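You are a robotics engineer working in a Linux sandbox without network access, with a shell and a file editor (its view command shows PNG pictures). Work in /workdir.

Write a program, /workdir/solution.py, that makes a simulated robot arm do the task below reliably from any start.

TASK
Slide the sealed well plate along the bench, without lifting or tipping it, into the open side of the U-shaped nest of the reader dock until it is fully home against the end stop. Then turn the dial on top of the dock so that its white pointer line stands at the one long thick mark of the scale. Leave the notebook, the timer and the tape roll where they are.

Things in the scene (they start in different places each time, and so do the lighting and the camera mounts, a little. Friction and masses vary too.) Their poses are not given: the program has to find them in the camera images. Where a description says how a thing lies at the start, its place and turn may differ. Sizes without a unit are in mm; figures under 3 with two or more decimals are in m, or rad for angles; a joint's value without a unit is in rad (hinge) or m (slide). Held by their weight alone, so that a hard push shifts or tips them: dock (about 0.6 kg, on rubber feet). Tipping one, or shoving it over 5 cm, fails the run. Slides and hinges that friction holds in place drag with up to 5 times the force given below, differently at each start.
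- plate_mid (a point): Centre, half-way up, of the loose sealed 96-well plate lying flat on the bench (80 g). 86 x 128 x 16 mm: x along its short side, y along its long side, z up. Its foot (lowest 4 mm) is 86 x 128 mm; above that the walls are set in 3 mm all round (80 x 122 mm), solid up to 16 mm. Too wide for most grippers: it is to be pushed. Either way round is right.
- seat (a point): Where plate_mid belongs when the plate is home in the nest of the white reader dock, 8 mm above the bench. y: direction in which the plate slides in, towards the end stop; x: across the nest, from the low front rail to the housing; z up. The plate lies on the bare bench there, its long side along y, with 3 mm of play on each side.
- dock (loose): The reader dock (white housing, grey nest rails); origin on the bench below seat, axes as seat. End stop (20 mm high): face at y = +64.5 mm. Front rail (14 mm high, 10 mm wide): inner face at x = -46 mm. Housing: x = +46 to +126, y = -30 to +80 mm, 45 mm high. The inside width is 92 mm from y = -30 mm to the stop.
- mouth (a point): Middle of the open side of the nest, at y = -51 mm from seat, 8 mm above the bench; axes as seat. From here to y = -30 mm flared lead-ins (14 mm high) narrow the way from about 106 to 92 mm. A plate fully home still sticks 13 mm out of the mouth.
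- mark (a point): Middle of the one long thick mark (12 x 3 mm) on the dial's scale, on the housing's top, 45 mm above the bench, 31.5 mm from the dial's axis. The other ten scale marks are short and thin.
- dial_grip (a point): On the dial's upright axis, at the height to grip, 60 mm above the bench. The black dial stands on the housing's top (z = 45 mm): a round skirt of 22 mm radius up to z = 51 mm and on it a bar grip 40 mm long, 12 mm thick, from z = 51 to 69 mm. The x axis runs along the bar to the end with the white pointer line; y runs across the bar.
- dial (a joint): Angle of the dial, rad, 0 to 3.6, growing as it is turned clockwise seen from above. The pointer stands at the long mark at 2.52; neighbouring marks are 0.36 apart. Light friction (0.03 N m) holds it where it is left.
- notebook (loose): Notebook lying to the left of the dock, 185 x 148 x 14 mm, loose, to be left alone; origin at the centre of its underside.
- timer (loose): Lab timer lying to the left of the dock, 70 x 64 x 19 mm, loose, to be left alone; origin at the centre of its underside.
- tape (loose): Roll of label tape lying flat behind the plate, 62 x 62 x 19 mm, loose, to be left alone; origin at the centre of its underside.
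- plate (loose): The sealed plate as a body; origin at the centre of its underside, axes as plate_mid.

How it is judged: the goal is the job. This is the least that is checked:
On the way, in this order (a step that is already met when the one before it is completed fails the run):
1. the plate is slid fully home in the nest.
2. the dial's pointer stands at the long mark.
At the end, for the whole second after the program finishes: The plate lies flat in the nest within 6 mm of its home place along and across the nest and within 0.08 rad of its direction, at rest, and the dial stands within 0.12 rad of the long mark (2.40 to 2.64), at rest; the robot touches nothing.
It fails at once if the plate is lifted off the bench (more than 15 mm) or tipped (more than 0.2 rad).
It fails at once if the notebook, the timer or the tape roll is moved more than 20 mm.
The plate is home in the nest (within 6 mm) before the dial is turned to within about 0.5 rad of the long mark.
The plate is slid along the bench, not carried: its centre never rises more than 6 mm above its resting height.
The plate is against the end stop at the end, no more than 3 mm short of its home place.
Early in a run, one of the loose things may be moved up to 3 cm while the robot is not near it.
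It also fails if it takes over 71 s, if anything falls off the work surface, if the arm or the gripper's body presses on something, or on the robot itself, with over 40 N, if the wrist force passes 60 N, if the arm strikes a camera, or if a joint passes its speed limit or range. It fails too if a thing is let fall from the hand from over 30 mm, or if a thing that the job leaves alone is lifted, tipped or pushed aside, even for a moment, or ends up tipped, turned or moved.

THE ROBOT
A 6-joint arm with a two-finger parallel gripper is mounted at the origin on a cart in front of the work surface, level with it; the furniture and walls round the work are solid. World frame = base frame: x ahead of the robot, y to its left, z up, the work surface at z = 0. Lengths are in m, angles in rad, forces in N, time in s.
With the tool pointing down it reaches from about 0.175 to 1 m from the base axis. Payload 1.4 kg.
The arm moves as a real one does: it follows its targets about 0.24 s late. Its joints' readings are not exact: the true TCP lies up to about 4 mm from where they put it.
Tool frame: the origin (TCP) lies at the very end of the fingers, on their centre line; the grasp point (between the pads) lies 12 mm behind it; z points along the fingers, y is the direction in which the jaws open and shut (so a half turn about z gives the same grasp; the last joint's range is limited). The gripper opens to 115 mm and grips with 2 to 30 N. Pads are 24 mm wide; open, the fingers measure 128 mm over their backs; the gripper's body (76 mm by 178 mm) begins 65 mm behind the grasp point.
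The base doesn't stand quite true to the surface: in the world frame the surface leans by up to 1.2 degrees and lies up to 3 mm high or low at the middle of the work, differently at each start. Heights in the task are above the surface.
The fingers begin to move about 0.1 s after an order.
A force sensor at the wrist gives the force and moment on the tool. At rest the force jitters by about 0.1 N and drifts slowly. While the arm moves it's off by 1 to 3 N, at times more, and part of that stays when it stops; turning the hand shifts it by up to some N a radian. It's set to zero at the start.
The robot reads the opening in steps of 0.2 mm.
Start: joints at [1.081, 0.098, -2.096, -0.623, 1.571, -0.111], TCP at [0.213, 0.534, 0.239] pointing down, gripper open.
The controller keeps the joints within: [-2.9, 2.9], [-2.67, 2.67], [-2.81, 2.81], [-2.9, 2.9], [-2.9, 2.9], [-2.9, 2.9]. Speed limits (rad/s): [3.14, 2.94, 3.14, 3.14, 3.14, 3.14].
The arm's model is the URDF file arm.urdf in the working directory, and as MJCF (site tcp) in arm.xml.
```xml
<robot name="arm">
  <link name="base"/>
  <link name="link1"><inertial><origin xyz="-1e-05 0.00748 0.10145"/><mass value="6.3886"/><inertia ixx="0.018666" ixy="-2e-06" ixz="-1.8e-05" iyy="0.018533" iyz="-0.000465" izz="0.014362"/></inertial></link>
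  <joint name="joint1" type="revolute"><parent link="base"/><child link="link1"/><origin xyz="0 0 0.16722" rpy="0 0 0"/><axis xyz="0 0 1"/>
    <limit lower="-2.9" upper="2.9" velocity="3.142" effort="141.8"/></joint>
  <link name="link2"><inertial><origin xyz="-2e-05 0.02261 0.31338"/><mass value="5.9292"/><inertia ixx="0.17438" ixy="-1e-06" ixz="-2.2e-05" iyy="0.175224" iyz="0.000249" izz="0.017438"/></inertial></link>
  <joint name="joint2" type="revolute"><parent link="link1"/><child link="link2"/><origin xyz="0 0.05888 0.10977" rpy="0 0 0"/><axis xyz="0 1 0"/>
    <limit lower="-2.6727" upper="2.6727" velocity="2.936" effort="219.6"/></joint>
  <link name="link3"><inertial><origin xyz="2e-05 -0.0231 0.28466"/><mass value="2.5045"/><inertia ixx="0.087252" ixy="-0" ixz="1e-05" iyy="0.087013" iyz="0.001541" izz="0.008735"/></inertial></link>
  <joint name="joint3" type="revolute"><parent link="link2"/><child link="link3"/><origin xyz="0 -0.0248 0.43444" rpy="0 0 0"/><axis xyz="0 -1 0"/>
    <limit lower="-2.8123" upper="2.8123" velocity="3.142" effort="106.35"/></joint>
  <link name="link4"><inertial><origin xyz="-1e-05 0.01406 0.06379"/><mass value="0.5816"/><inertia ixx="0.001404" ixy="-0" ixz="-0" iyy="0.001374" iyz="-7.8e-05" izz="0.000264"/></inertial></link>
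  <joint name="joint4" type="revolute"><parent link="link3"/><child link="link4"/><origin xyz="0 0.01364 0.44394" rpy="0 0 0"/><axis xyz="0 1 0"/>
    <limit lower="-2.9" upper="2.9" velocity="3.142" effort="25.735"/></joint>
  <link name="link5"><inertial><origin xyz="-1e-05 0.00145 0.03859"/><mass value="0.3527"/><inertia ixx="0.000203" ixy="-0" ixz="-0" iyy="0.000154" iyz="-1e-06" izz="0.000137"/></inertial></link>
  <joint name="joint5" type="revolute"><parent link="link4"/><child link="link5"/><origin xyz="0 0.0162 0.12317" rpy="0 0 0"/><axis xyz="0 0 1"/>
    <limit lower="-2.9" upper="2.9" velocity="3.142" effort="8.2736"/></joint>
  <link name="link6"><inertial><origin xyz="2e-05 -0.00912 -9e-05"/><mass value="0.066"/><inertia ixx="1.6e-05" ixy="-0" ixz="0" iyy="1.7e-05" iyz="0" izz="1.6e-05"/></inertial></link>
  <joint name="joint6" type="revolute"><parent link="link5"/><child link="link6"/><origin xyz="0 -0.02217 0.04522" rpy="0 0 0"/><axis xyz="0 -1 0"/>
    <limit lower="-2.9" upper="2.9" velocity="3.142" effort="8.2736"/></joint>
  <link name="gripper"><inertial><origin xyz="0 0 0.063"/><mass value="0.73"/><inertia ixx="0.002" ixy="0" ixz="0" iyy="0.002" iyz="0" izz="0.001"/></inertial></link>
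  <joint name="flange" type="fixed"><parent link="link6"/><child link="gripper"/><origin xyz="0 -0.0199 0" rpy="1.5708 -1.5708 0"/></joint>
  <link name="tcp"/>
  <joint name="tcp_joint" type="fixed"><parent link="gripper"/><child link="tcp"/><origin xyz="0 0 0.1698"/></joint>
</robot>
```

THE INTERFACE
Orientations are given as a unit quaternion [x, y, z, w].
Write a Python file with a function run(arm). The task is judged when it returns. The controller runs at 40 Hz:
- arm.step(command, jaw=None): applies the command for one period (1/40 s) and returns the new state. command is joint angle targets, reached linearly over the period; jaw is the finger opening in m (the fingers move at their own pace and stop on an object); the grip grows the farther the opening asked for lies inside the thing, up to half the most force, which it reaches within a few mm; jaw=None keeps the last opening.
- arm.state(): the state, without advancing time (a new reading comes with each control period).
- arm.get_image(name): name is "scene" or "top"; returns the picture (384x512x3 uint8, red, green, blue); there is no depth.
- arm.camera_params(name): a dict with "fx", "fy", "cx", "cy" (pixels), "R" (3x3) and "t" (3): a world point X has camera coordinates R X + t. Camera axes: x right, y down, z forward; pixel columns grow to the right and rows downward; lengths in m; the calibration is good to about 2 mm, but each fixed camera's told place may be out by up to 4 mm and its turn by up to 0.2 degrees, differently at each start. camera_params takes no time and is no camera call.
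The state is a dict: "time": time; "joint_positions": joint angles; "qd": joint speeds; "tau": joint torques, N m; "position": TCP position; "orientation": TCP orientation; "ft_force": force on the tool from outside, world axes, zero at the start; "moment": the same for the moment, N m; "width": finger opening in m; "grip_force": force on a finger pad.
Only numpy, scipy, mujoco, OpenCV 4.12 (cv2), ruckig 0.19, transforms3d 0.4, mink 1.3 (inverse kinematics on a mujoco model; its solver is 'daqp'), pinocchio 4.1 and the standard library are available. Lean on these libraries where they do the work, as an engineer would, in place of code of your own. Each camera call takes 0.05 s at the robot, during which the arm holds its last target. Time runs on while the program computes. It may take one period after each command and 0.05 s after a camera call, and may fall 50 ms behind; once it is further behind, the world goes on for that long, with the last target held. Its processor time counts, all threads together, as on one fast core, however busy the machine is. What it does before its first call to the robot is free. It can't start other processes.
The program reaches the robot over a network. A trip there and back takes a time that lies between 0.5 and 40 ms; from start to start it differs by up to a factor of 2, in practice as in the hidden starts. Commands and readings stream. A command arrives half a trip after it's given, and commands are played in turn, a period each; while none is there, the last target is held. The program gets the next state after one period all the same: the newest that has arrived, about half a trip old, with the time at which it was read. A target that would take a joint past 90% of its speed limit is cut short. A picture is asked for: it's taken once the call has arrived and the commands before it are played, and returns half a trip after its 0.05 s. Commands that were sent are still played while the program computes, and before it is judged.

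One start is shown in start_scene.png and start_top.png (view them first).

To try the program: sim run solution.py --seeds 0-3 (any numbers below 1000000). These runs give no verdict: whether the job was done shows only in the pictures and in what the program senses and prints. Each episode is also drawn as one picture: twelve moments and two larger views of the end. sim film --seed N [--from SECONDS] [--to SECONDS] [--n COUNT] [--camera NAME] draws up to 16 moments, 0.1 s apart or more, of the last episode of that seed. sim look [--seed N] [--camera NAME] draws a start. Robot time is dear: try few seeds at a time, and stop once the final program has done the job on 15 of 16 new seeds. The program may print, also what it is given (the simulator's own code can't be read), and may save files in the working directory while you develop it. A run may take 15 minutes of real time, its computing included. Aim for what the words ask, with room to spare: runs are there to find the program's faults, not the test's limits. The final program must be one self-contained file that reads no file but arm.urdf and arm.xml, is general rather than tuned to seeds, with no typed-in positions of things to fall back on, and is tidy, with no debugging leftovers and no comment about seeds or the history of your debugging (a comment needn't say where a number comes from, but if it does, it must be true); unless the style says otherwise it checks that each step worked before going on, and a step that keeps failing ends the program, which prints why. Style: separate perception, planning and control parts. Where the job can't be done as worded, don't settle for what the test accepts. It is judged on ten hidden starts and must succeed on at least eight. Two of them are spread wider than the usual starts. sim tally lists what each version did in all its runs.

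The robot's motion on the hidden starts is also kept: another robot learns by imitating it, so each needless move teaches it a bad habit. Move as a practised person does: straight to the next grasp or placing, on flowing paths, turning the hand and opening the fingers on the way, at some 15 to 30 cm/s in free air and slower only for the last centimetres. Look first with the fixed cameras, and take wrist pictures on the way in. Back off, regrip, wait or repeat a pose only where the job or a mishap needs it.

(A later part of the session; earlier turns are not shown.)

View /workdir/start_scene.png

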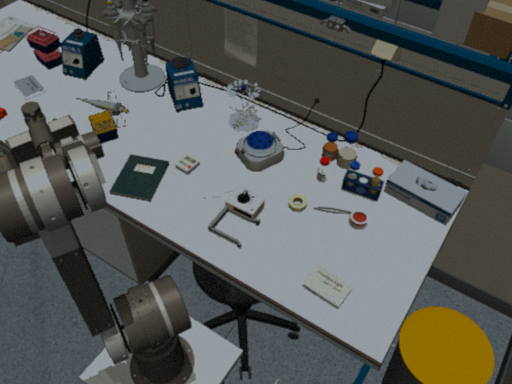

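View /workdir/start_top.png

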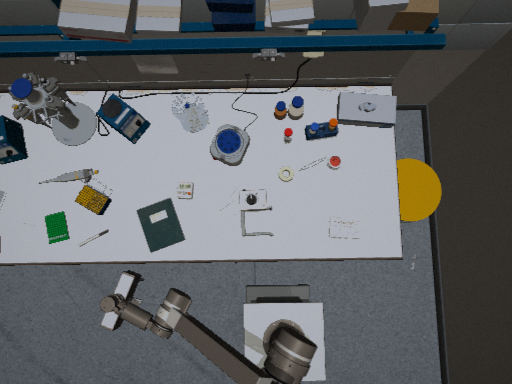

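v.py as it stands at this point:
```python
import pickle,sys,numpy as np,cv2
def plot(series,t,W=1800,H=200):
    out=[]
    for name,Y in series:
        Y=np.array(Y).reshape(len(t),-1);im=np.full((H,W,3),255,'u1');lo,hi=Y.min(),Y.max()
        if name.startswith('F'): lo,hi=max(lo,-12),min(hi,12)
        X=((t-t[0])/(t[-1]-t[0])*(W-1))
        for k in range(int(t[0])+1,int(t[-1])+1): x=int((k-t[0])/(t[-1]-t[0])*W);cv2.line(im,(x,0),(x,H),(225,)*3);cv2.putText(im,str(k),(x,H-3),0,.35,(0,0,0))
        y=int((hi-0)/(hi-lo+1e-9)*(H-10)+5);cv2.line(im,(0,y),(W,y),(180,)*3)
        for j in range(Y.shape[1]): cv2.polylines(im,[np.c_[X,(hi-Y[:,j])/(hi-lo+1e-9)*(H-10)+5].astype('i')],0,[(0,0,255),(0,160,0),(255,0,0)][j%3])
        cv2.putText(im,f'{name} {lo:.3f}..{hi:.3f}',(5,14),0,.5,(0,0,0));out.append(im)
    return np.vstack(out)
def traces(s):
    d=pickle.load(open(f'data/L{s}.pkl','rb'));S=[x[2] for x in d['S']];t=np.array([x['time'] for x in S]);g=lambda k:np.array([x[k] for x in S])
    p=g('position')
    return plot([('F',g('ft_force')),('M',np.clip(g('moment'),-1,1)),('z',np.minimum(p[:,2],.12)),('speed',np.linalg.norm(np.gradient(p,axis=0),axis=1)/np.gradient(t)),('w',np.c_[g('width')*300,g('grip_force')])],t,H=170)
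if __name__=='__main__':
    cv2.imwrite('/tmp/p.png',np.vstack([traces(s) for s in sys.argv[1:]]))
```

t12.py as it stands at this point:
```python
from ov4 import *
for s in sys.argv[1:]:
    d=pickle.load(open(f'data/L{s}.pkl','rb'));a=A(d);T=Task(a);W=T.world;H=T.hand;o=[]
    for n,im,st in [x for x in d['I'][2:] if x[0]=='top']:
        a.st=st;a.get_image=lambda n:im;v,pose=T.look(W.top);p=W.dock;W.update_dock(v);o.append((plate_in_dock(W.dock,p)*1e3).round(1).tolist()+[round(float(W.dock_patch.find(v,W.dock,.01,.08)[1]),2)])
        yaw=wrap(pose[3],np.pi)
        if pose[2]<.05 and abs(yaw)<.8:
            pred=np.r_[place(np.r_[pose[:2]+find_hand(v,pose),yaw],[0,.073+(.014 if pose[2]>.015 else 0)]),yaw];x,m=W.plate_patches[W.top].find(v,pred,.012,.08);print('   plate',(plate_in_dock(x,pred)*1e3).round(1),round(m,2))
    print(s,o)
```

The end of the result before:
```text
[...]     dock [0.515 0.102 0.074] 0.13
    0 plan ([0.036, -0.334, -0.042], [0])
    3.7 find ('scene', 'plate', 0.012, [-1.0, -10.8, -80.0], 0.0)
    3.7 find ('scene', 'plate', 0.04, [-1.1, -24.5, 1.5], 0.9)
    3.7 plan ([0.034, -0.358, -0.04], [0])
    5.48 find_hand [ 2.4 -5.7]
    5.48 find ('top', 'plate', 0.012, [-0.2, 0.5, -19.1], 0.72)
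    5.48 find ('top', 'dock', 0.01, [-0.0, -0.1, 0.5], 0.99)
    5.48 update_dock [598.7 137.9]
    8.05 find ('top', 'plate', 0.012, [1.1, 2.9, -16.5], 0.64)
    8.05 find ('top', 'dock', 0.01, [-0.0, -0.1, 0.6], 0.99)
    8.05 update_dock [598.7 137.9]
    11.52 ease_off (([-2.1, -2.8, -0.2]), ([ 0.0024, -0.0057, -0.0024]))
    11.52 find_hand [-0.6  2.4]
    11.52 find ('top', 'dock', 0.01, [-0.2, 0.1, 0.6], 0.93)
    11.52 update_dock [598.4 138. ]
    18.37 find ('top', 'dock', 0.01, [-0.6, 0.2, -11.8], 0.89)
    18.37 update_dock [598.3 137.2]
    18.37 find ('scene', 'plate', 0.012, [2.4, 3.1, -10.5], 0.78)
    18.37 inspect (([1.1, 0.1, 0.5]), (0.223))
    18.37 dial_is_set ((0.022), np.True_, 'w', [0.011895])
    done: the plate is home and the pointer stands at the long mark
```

```bash
cd /workdir && python sumup.py 14 25 52 56; python v.py 14 25
```

View /tmp/z.png

View /tmp/p.png

```text
14 T 21.0 plate [ 0.4 -1.   8.6] dial err 0.012 w 11.9 dock in turn [-0.7  1.2 -9.4] dial drag [-0.4  0.4] at stop [ -0.4   1.4 -11.2]
25 T 24.6 plate [-2.  -1.4 15.2] dial err 0.030 w 11.9 dock in turn [ 0.1  0.6 -2.3] dial drag [0.1 0.4] at stop [-0.1 -0.4  2.9]
52 T 24.2 plate [-0.1 -3.7 17.5] dial err 0.016 w 11.9 dock in turn [ -0.8   0.8 -10.9] dial drag [-0.4 -0.2] at stop [-0.4  0.6 -3.9]
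56 T 18.4 plate [ 1.  -0.9  0. ] dial err 0.016 w 11.9 dock in turn [ -0.5   0.1 -10.9] dial drag [-0.2 -0.8] at stop [-0.2  0.3 -0.9]
```

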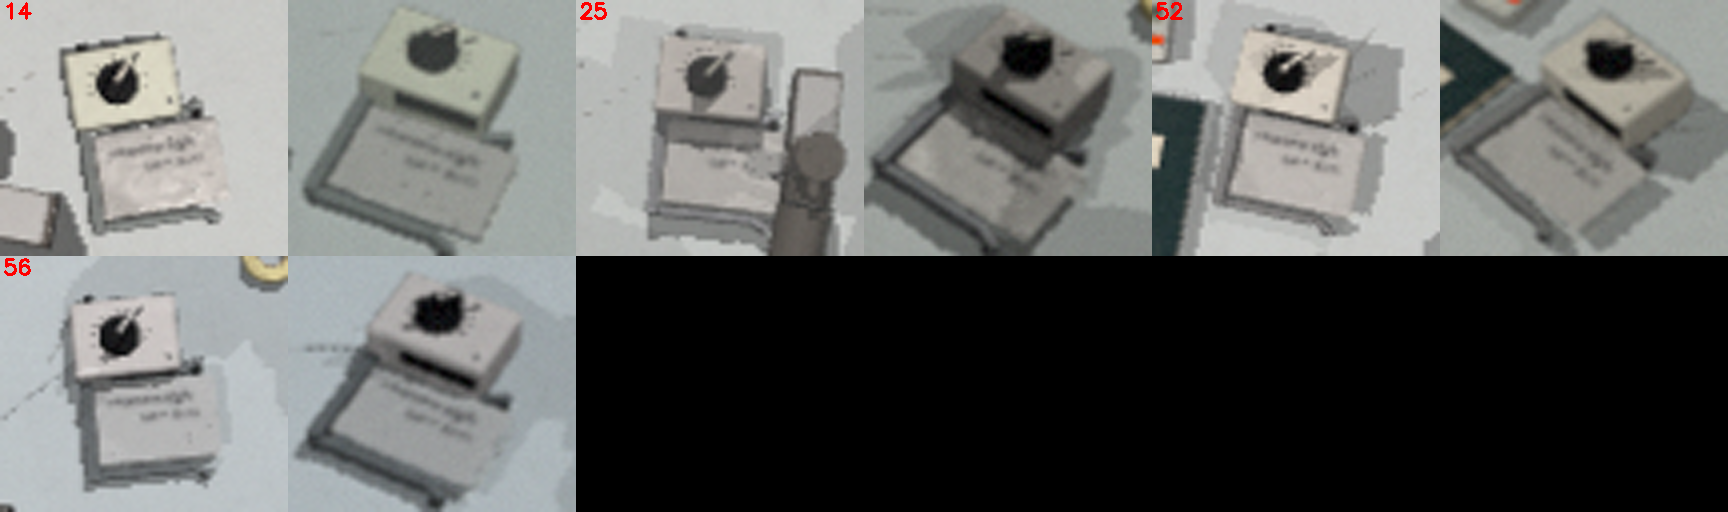

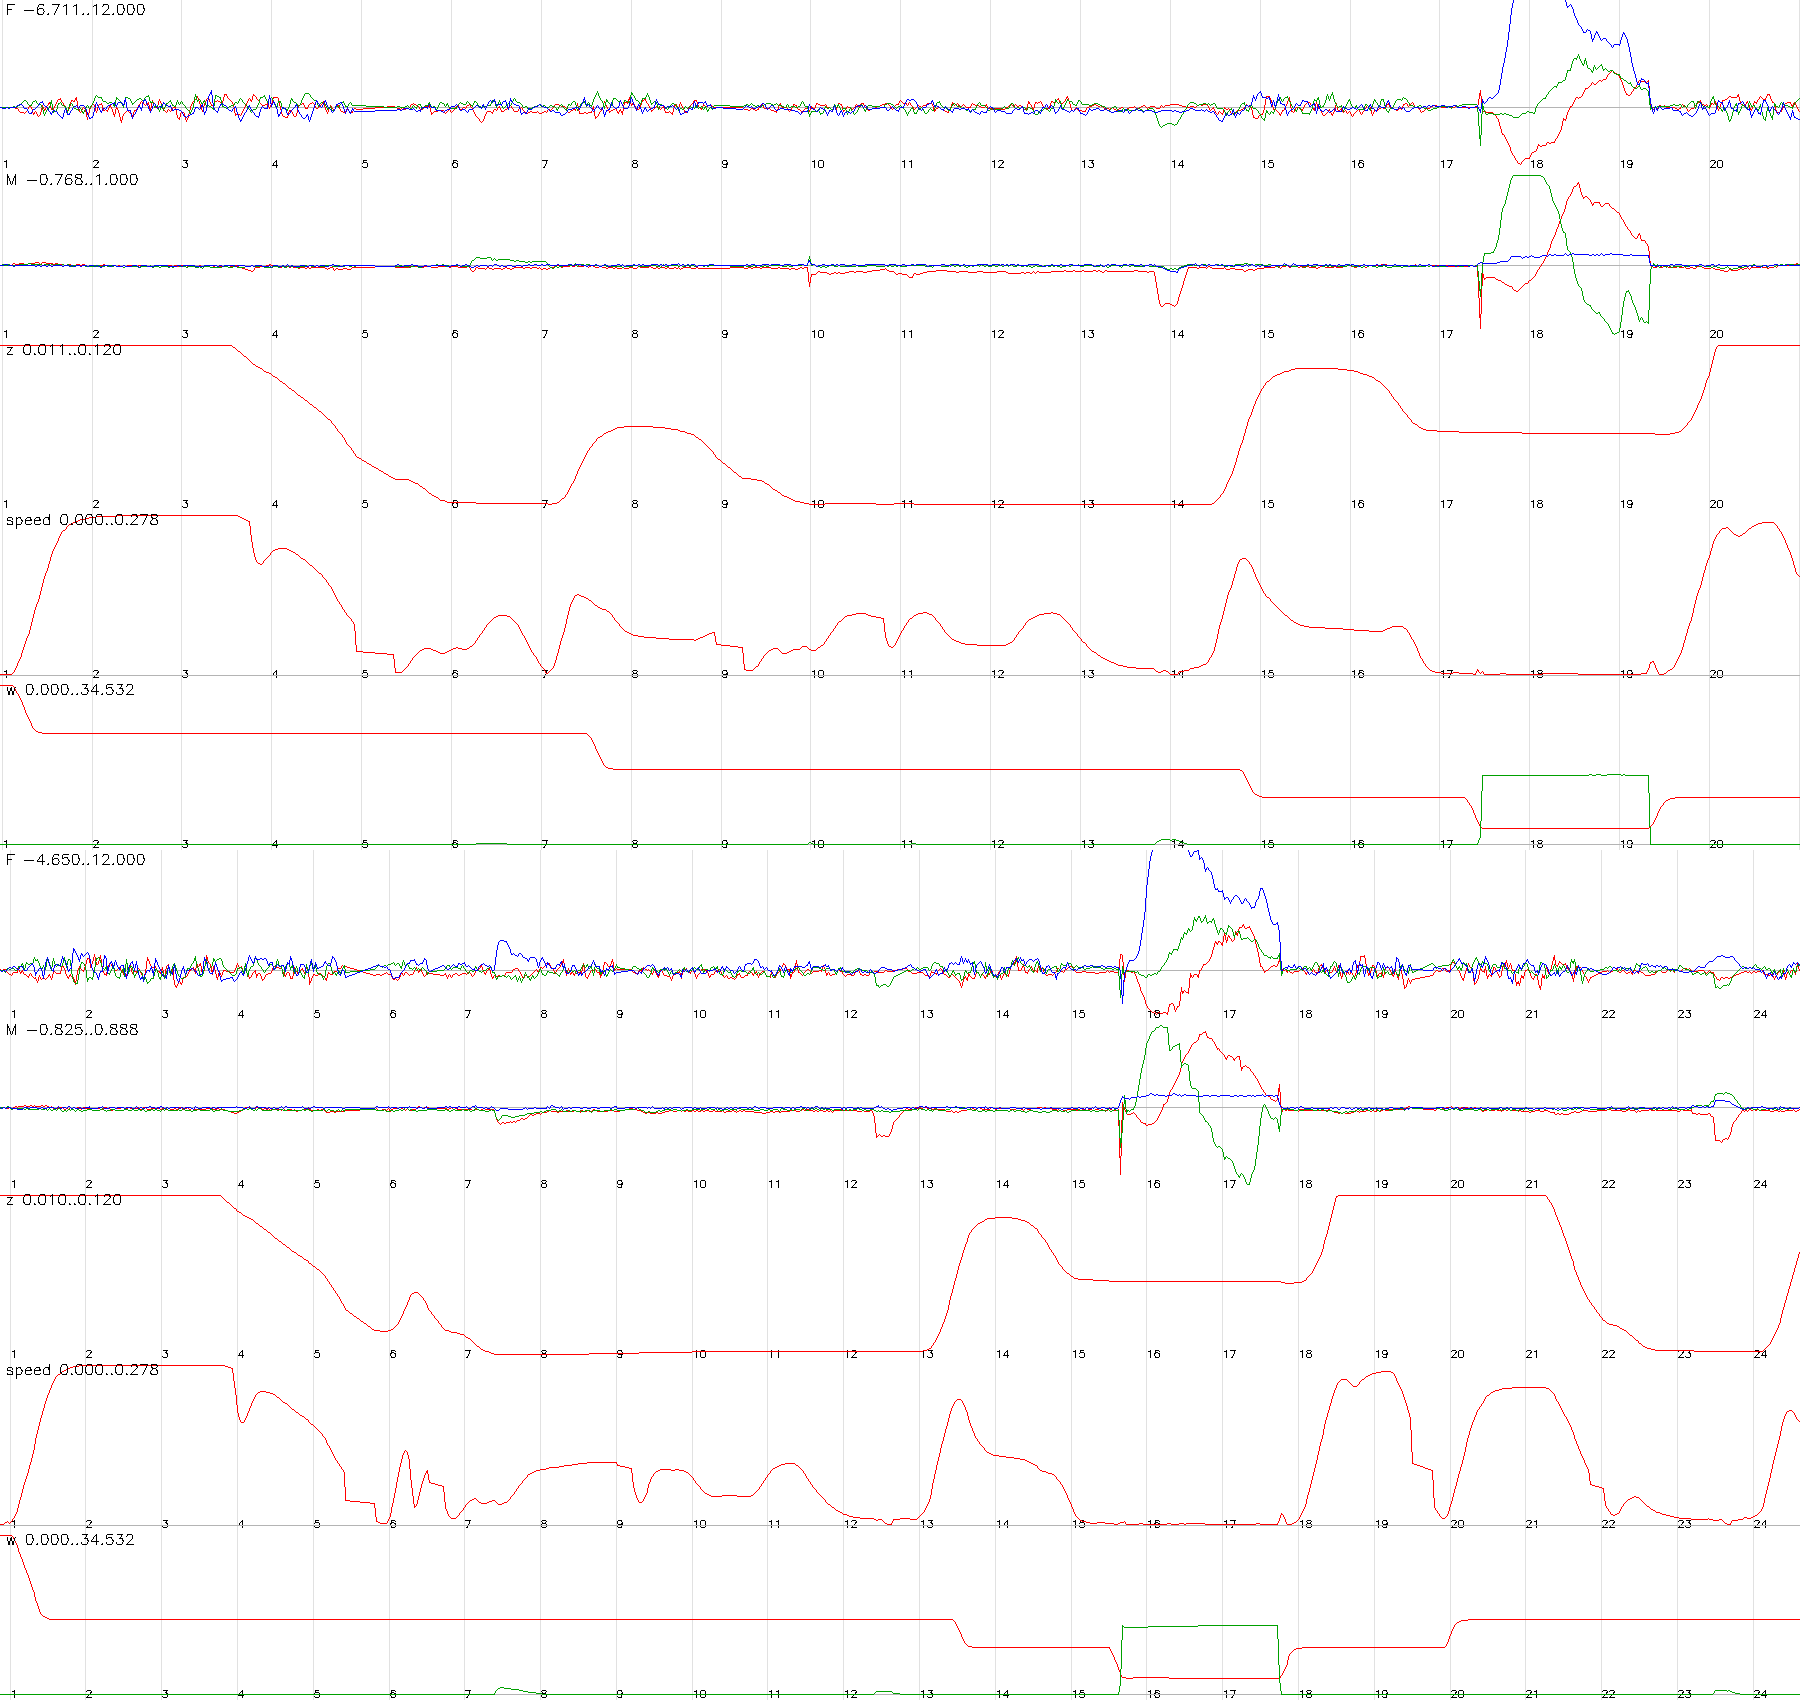

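```bash
cd /workdir && sed -n 1,40p src/log.py; cat > t22.py <<'E'
import pickle,numpy as np,sys
from scipy.spatial.transform import Rotation as R
np.set_printoptions(linewidth=200,suppress=True)
for s in sys.argv[1:]:
    d=pickle.load(open(f'data/L{s}.pkl','rb'));S=[x[2] for x in d['S']];i=[k for k,x in enumerate(S) if x['grip_force']>10];a,b=i[0],i[-1]
    F=np.array([[-x['moment'][1]/.165,x['moment'][0]/.165,x['ft_force'][2],x['moment'][2]*100] for x in S]);F-=F[a-8:a-3].mean(0)
    P=np.array([x['position'] for x in S]);y=np.unwrap([np.arctan2(*R.from_quat(x['orientation']).as_matrix()[1::-1,1]) for x in S])
    k=np.linspace(a+3,b-1,12).astype(int);print(s,P[a].round(2),b-a)
    for n,v in(('yaw',y[k]-y[a]),('fx',F[k,0]),('fy',F[k,1]),('fz',F[k,2]),('mz',F[k,3]),('dx',(P[k,0]-P[a-3,0])*1e3),('dy',(P[k,1]-P[a-3,1])*1e3)): print('  ',n,v.round(1))
E
python t22.py 14 25 52 56 4 7 17 15
```

```text

class Logged:
    def __init__(s,arm): s.a=arm; s.S=[]; s.I=[]; s.tag=''
    def step(s,q,jaw=None):
        st=s.a.step(q,jaw); s.S.append((np.array(q),jaw,st)); return st
    def state(s): return s.a.state()
    def camera_params(s,n): return s.a.camera_params(n)
    def get_image(s,n):
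        im=s.a.get_image(n); s.I.append((n,im,s.a.state())); return im
    def save(s,extra=None):
        import pickle
        P={n:s.a.camera_params(n) for n in('top','scene')}; k=int(abs(P['top']['t'][0])*1e8)
        pickle.dump(dict(S=s.S,I=s.I,P=P,extra=extra),open('data/log_%d.pkl'%k,'wb')); print('file',k)
14 [0.53 0.06 0.06] 74
   yaw [-0.  -0.  -0.  -0.1 -0.2 -0.3 -0.5 -0.7 -0.9 -0.9 -1.  -1. ]
   fx [-0.8 -3.8 -6.9 -7.1 -5.7 -3.6  0.4  2.6  3.4  4.5  1.9  3.8]
   fy [-0.7 -1.1 -1.7 -0.9  0.5  2.7  5.3  4.6  4.   3.6  2.3  1.6]
   fz [ 1.2  4.4 14.3 17.  17.  14.8 10.8  9.1  7.8  7.3  6.2  2.8]
   mz [ 2.2  4.9 10.2 11.  11.6 11.1 12.5 12.5 13.2 12.6 12.  11.6]
   dx [ 0.1  0.2  0.3  0.3  0.2  0.1 -0.  -0.  -0.   0.   0.2 -0. ]
   dy [-0.2 -0.2 -0.2 -0.1  0.1  0.4  0.8  1.   1.1  1.2  1.3  1.1]
25 [0.55 0.06 0.06] 82
   yaw [ 0.  -0.  -0.  -0.1 -0.2 -0.4 -0.7 -0.9 -1.1 -1.2 -1.2 -1.2]
   fx [-0.  -2.7 -5.2 -5.4 -2.8 -1.5  0.8  2.4  3.7  4.8  0.7  0.5]
   fy [-0.3 -0.8 -0.8  0.6  2.8  4.4  4.7  3.8  3.2  2.8  1.5  0.6]
   fz [ 0.1  3.1 13.1 15.  13.  12.  10.4  7.9  7.3  6.8  8.1  4.4]
   mz [10.  12.7 14.  14.1 13.  13.2 13.4 13.2 13.1 13.3 14.  13.8]
   dx [0.1 0.2 0.3 0.2 0.2 0.1 0.1 0.1 0.1 0.1 0.3 0.4]
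   dy [0.1 0.1 0.1 0.2 0.5 0.8 1.2 1.3 1.3 1.4 1.4 1.4]
52 [0.57 0.28 0.06] 80
   yaw [ 0.  -0.  -0.  -0.1 -0.2 -0.4 -0.6 -0.8 -1.  -1.1 -1.2 -1.2]
   fx [-0.1 -1.9 -3.  -2.1 -0.8  0.8  1.5  2.3  2.7  3.1 -1.4 -4.1]
   fy [-1.6 -2.6 -3.1 -2.3 -0.6  1.5  2.4  1.9  2.   2.  -0.  -1.2]
   fz [ 0.5  2.   9.7 10.5  9.7  7.6  7.5  6.1  7.   6.   7.1  8. ]
   mz [ 9.9 10.8 16.5 18.1 16.6 15.6 15.5 14.5 14.7 14.  14.3 15.5]
   dx [0.1 0.1 0.2 0.2 0.1 0.  0.  0.  0.1 0.1 0.3 0.4]
   dy [-0.1 -0.1 -0.   0.   0.2  0.4  0.5  0.5  0.5  0.5  0.5  0.6]
56 [0.6  0.14 0.06] 69
   yaw [ 0.  -0.  -0.  -0.  -0.1 -0.3 -0.4 -0.6 -0.7 -0.8 -0.8 -0.8]
   fx [-0.5 -1.7 -3.7 -2.2 -1.5 -0.2  2.1  2.6  3.5  3.7 -1.  -0.9]
   fy [-0.2 -0.6 -1.2  0.5  1.9  3.2  3.4  3.   2.8  2.6  0.8  0.2]
   fz [ 0.9  1.8  8.9 10.5 11.3  9.8  7.   6.7  7.4  5.7  8.3  5.8]
   mz [ 9.9  9.2  9.3 10.9 11.3 13.6 15.2 13.8 14.2 13.3 11.8 11.4]
   dx [0.  0.1 0.3 0.3 0.3 0.2 0.3 0.3 0.3 0.3 0.6 0.6]
   dy [-0.  -0.  -0.   0.1  0.3  0.6  0.8  0.8  0.9  0.9  1.   1. ]
4 [0.57 0.16 0.06] 60
   yaw [ 0.  -0.  -0.  -0.  -0.1 -0.2 -0.3 -0.4 -0.5 -0.5 -0.5 -0.5]
   fx [-0.7 -2.2 -2.  -2.1  0.3  1.   3.4  5.1  5.5  4.7  0.5  0.3]
   fy [-0.7 -1.2 -1.4 -1.5 -0.5  0.5  1.7  2.7  2.5  2.5  1.1  0.4]
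   fz [ 1.3  2.3  5.8 10.6  9.2  8.9  7.2  6.6  6.1  5.9  6.8  4.8]
   mz [10.7  9.1 10.2 11.7 12.5 12.5 14.1 14.6 14.7 14.3 12.9 11.3]
   dx [0.  0.1 0.3 0.4 0.5 0.5 0.6 0.7 0.8 0.9 1.1 1.1]
   dy [-0.1 -0.1 -0.1 -0.1  0.   0.1  0.3  0.4  0.4  0.4  0.4  0.5]
7 [0.64 0.2  0.06] 61
   yaw [-0.  -0.  -0.  -0.  -0.1 -0.2 -0.3 -0.4 -0.5 -0.6 -0.6 -0.6]
   fx [ 0.8 -0.6 -2.7 -1.  -0.1  1.3  3.2  4.5  4.4  3.8  1.5 -0.4]
   fy [-0.5 -0.9 -1.8 -1.3 -0.6  0.4  1.9  2.6  1.7  2.   1.4  0.5]
   fz [-0.4  0.3  6.   8.1  8.7  7.8  5.4  5.6  5.6  4.3  5.5  5.9]
   mz [5.8 5.9 5.9 6.3 7.1 7.  6.1 6.  4.8 5.9 5.7 7. ]
   dx [0.2 0.2 0.3 0.3 0.3 0.3 0.4 0.5 0.5 0.6 0.7 0.8]
   dy [-0.1 -0.1 -0.1 -0.1  0.   0.1  0.3  0.4  0.4  0.4  0.4  0.4]
17 [0.66 0.09 0.06] 59
   yaw [ 0.  -0.  -0.  -0.  -0.1 -0.2 -0.3 -0.4 -0.5 -0.5 -0.5 -0.6]
   fx [-0.8 -2.5 -0.4 -0.1  2.3  2.9  4.2  4.6  4.7  3.8  2.   0.4]
   fy [-0.7 -1.  -1.  -0.8  0.2  1.5  2.7  2.8  2.3  2.1  2.   1.6]
   fz [0.8 1.9 5.  8.1 6.8 6.3 5.2 5.9 6.6 5.2 5.3 6.1]
   mz [11.2 10.1 11.6 11.4 12.5 13.1 12.7 11.6 12.2 12.5 11.3 12.1]
   dx [0.  0.1 0.3 0.3 0.3 0.4 0.5 0.6 0.6 0.7 0.8 0.9]
   dy [-0.1 -0.1 -0.1 -0.   0.1  0.3  0.5  0.6  0.5  0.6  0.6  0.6]
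15 [0.56 0.25 0.06] 70
   yaw [-0.  -0.  -0.  -0.  -0.1 -0.3 -0.5 -0.6 -0.7 -0.8 -0.8 -0.8]
   fx [-0.5 -2.4 -1.3 -1.5 -0.3  2.2  1.9  2.4  3.8  2.8 -1.7 -1.7]
   fy [-0.9 -2.  -1.8 -1.3  0.6  2.9  2.9  2.7  2.5  2.2 -0.  -0.5]
   fz [0.6 2.  6.5 9.6 8.6 7.  6.2 7.5 6.6 5.8 7.9 6. ]
   mz [11.1 12.3 13.8 14.9 15.6 15.9 14.6 14.7 13.  14.3 13.6 14.2]
   dx [0.1 0.1 0.3 0.3 0.3 0.3 0.3 0.3 0.4 0.5 0.7 0.7]
   dy [-0.2 -0.1 -0.   0.1  0.3  0.5  0.6  0.6  0.5  0.5  0.6  0.7]
```

```bash
cd /workdir && cat >> t22.py <<'E'
    import mujoco
    m=mujoco.MjModel.from_xml_path('arm.xml');D=mujoco.MjData(m);C=[]
    for x in d['S']: D.qpos[:]=x[0];mujoco.mj_kinematics(m,D);C.append(D.site('tcp').xpos.copy())
    C=np.array(C);o=P[a,:2]/np.linalg.norm(P[a,:2]);t=np.array([-o[1],o[0]])
    print('   dz',((P[k,2]-P[a-3,2])*1e3).round(1))
    dC=(C[k-7]-C[a-3])*1e3
    print('   cr',(dC[:,:2]@o).round(1));print('   ct',(dC[:,:2]@t).round(1));print('   cz',dC[:,2].round(1));print('   fr',(F[k,:2]@o).round(1));print('   ft',(F[k,:2]@t).round(1))
E
python t22.py 14 25 52 56 4 17| grep -v -e fx -e fy -e mz -e dx -e dy
```

```text
14 [0.53 0.06 0.06] 74
   yaw [-0.  -0.  -0.  -0.1 -0.2 -0.3 -0.5 -0.7 -0.9 -0.9 -1.  -1. ]
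   fz [ 1.2  4.4 14.3 17.  17.  14.8 10.8  9.1  7.8  7.3  6.2  2.8]
   dz [-0.  -0.1 -0.2 -0.3 -0.3 -0.3 -0.3 -0.3 -0.3 -0.3 -0.3 -0.3]
   cr [-0.  -0.3 -2.3 -3.2 -3.5 -3.8 -4.1 -4.2 -4.1 -3.9 -1.3 -0.6]
   ct [ 0.  -0.  -0.1 -0.1 -0.1 -0.1 -0.1  0.1  0.3  0.5  0.7  0.9]
   cz [-0.  -0.4 -2.7 -3.4 -3.4 -3.4 -3.4 -3.4 -3.4 -3.4 -0.5 -0. ]
   fr [-0.9 -3.9 -7.1 -7.1 -5.6 -3.3  1.   3.1  3.8  4.9  2.1  3.9]
   ft [-0.6 -0.7 -0.9 -0.1  1.2  3.1  5.2  4.3  3.6  3.1  2.1  1.1]
25 [0.55 0.06 0.06] 82
   yaw [ 0.  -0.  -0.  -0.1 -0.2 -0.4 -0.7 -0.9 -1.1 -1.2 -1.2 -1.2]
   fz [ 0.1  3.1 13.1 15.  13.  12.  10.4  7.9  7.3  6.8  8.1  4.4]
   dz [-0.1 -0.1 -0.3 -0.3 -0.3 -0.3 -0.3 -0.3 -0.4 -0.4 -0.4 -0.4]
   cr [ 0.  -0.6 -3.  -3.2 -3.4 -3.7 -3.8 -3.8 -3.7 -3.6 -1.2 -0.1]
   ct [ 0.   0.   0.  -0.   0.   0.1  0.3  0.5  0.8  0.9  1.   1.2]
   cz [ 0.  -0.7 -3.4 -3.4 -3.4 -3.3 -3.3 -3.3 -3.3 -3.3 -0.9  0. ]
   fr [-0.  -2.7 -5.3 -5.3 -2.5 -1.   1.3  2.8  4.   5.1  0.9  0.5]
   ft [-0.3 -0.5 -0.2  1.2  3.2  4.5  4.6  3.5  2.7  2.2  1.5  0.5]
52 [0.57 0.28 0.06] 80
   yaw [ 0.  -0.  -0.  -0.1 -0.2 -0.4 -0.6 -0.8 -1.  -1.1 -1.2 -1.2]
   fz [ 0.5  2.   9.7 10.5  9.7  7.6  7.5  6.1  7.   6.   7.1  8. ]
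   dz [-0.1 -0.1 -0.2 -0.3 -0.2 -0.2 -0.3 -0.3 -0.4 -0.4 -0.4 -0.4]
   cr [ 0.  -0.3 -2.7 -3.2 -3.4 -3.5 -3.5 -3.4 -3.3 -3.1 -0.4  0.2]
   ct [ 0.   0.  -0.  -0.1 -0.2 -0.2 -0.2 -0.2 -0.1 -0.1 -0.1 -0.1]
   cz [ 0.  -0.4 -3.  -3.4 -3.4 -3.4 -3.4 -3.4 -3.4 -3.4 -0.5 -0. ]
   fr [-0.8 -2.8 -4.1 -2.9 -1.   1.4  2.4  2.9  3.3  3.7 -1.2 -4.2]
   ft [-1.4 -1.5 -1.5 -1.2 -0.2  1.   1.5  0.7  0.6  0.4  0.6  0.7]
56 [0.6  0.14 0.06] 69
   yaw [ 0.  -0.  -0.  -0.  -0.1 -0.3 -0.4 -0.6 -0.7 -0.8 -0.8 -0.8]
   fz [ 0.9  1.8  8.9 10.5 11.3  9.8  7.   6.7  7.4  5.7  8.3  5.8]
   dz [-0.1 -0.1 -0.2 -0.3 -0.3 -0.3 -0.3 -0.4 -0.4 -0.4 -0.5 -0.4]
   cr [-0.  -0.  -1.9 -3.  -3.2 -3.3 -3.3 -3.3 -3.1 -2.6  0.1  0.3]
   ct [ 0.  -0.  -0.  -0.  -0.1 -0.   0.1  0.2  0.4  0.5  0.6  0.6]
   cz [ 0.   0.  -2.3 -3.4 -3.4 -3.4 -3.4 -3.4 -3.4 -3.  -0.  -0. ]
   fr [-0.5 -1.8 -3.9 -2.  -1.   0.6  2.8  3.3  4.   4.2 -0.8 -0.9]
   ft [-0.  -0.2 -0.3  1.   2.2  3.1  2.8  2.3  2.   1.7  1.   0.4]
4 [0.57 0.16 0.06] 60
   yaw [ 0.  -0.  -0.  -0.  -0.1 -0.2 -0.3 -0.4 -0.5 -0.5 -0.5 -0.5]
   fz [ 1.3  2.3  5.8 10.6  9.2  8.9  7.2  6.6  6.1  5.9  6.8  4.8]
   dz [-0.1 -0.1 -0.2 -0.3 -0.3 -0.3 -0.3 -0.3 -0.3 -0.3 -0.4 -0.3]
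   cr [-0.  -0.  -1.6 -3.  -3.1 -3.2 -3.2 -3.2 -3.1 -2.   0.2  0.5]
   ct [-0.  -0.  -0.1 -0.1 -0.1 -0.2 -0.2 -0.2 -0.2 -0.1 -0.  -0. ]
   cz [ 0.  -0.  -1.9 -3.4 -3.4 -3.4 -3.4 -3.4 -3.4 -2.5  0.   0. ]
   fr [-0.9 -2.4 -2.3 -2.4  0.2  1.1  3.8  5.7  5.9  5.2  0.8  0.4]
   ft [-0.5 -0.5 -0.8 -0.9 -0.6  0.2  0.7  1.2  0.9  1.1  1.   0.3]
17 [0.66 0.09 0.06] 59
   yaw [ 0.  -0.  -0.  -0.  -0.1 -0.2 -0.3 -0.4 -0.5 -0.5 -0.5 -0.6]
   fz [0.8 1.9 5.  8.1 6.8 6.3 5.2 5.9 6.6 5.2 5.3 6.1]
   dz [-0.1 -0.1 -0.2 -0.2 -0.2 -0.2 -0.2 -0.2 -0.3 -0.3 -0.3 -0.3]
   cr [ 0.  -0.3 -1.9 -3.  -3.  -3.  -3.  -2.9 -2.7 -1.3  0.5  0.6]
   ct [-0.   0.  -0.  -0.  -0.1 -0.1 -0.1 -0.1  0.   0.1  0.1  0.2]
   cz [-0.  -0.4 -2.3 -3.5 -3.5 -3.5 -3.5 -3.5 -3.5 -2.   0.   0. ]
   fr [-0.9 -2.6 -0.5 -0.2  2.4  3.1  4.5  5.   5.   4.   2.2  0.6]
   ft [-0.6 -0.6 -0.9 -0.8 -0.1  1.1  2.1  2.1  1.7  1.6  1.7  1.5]
```

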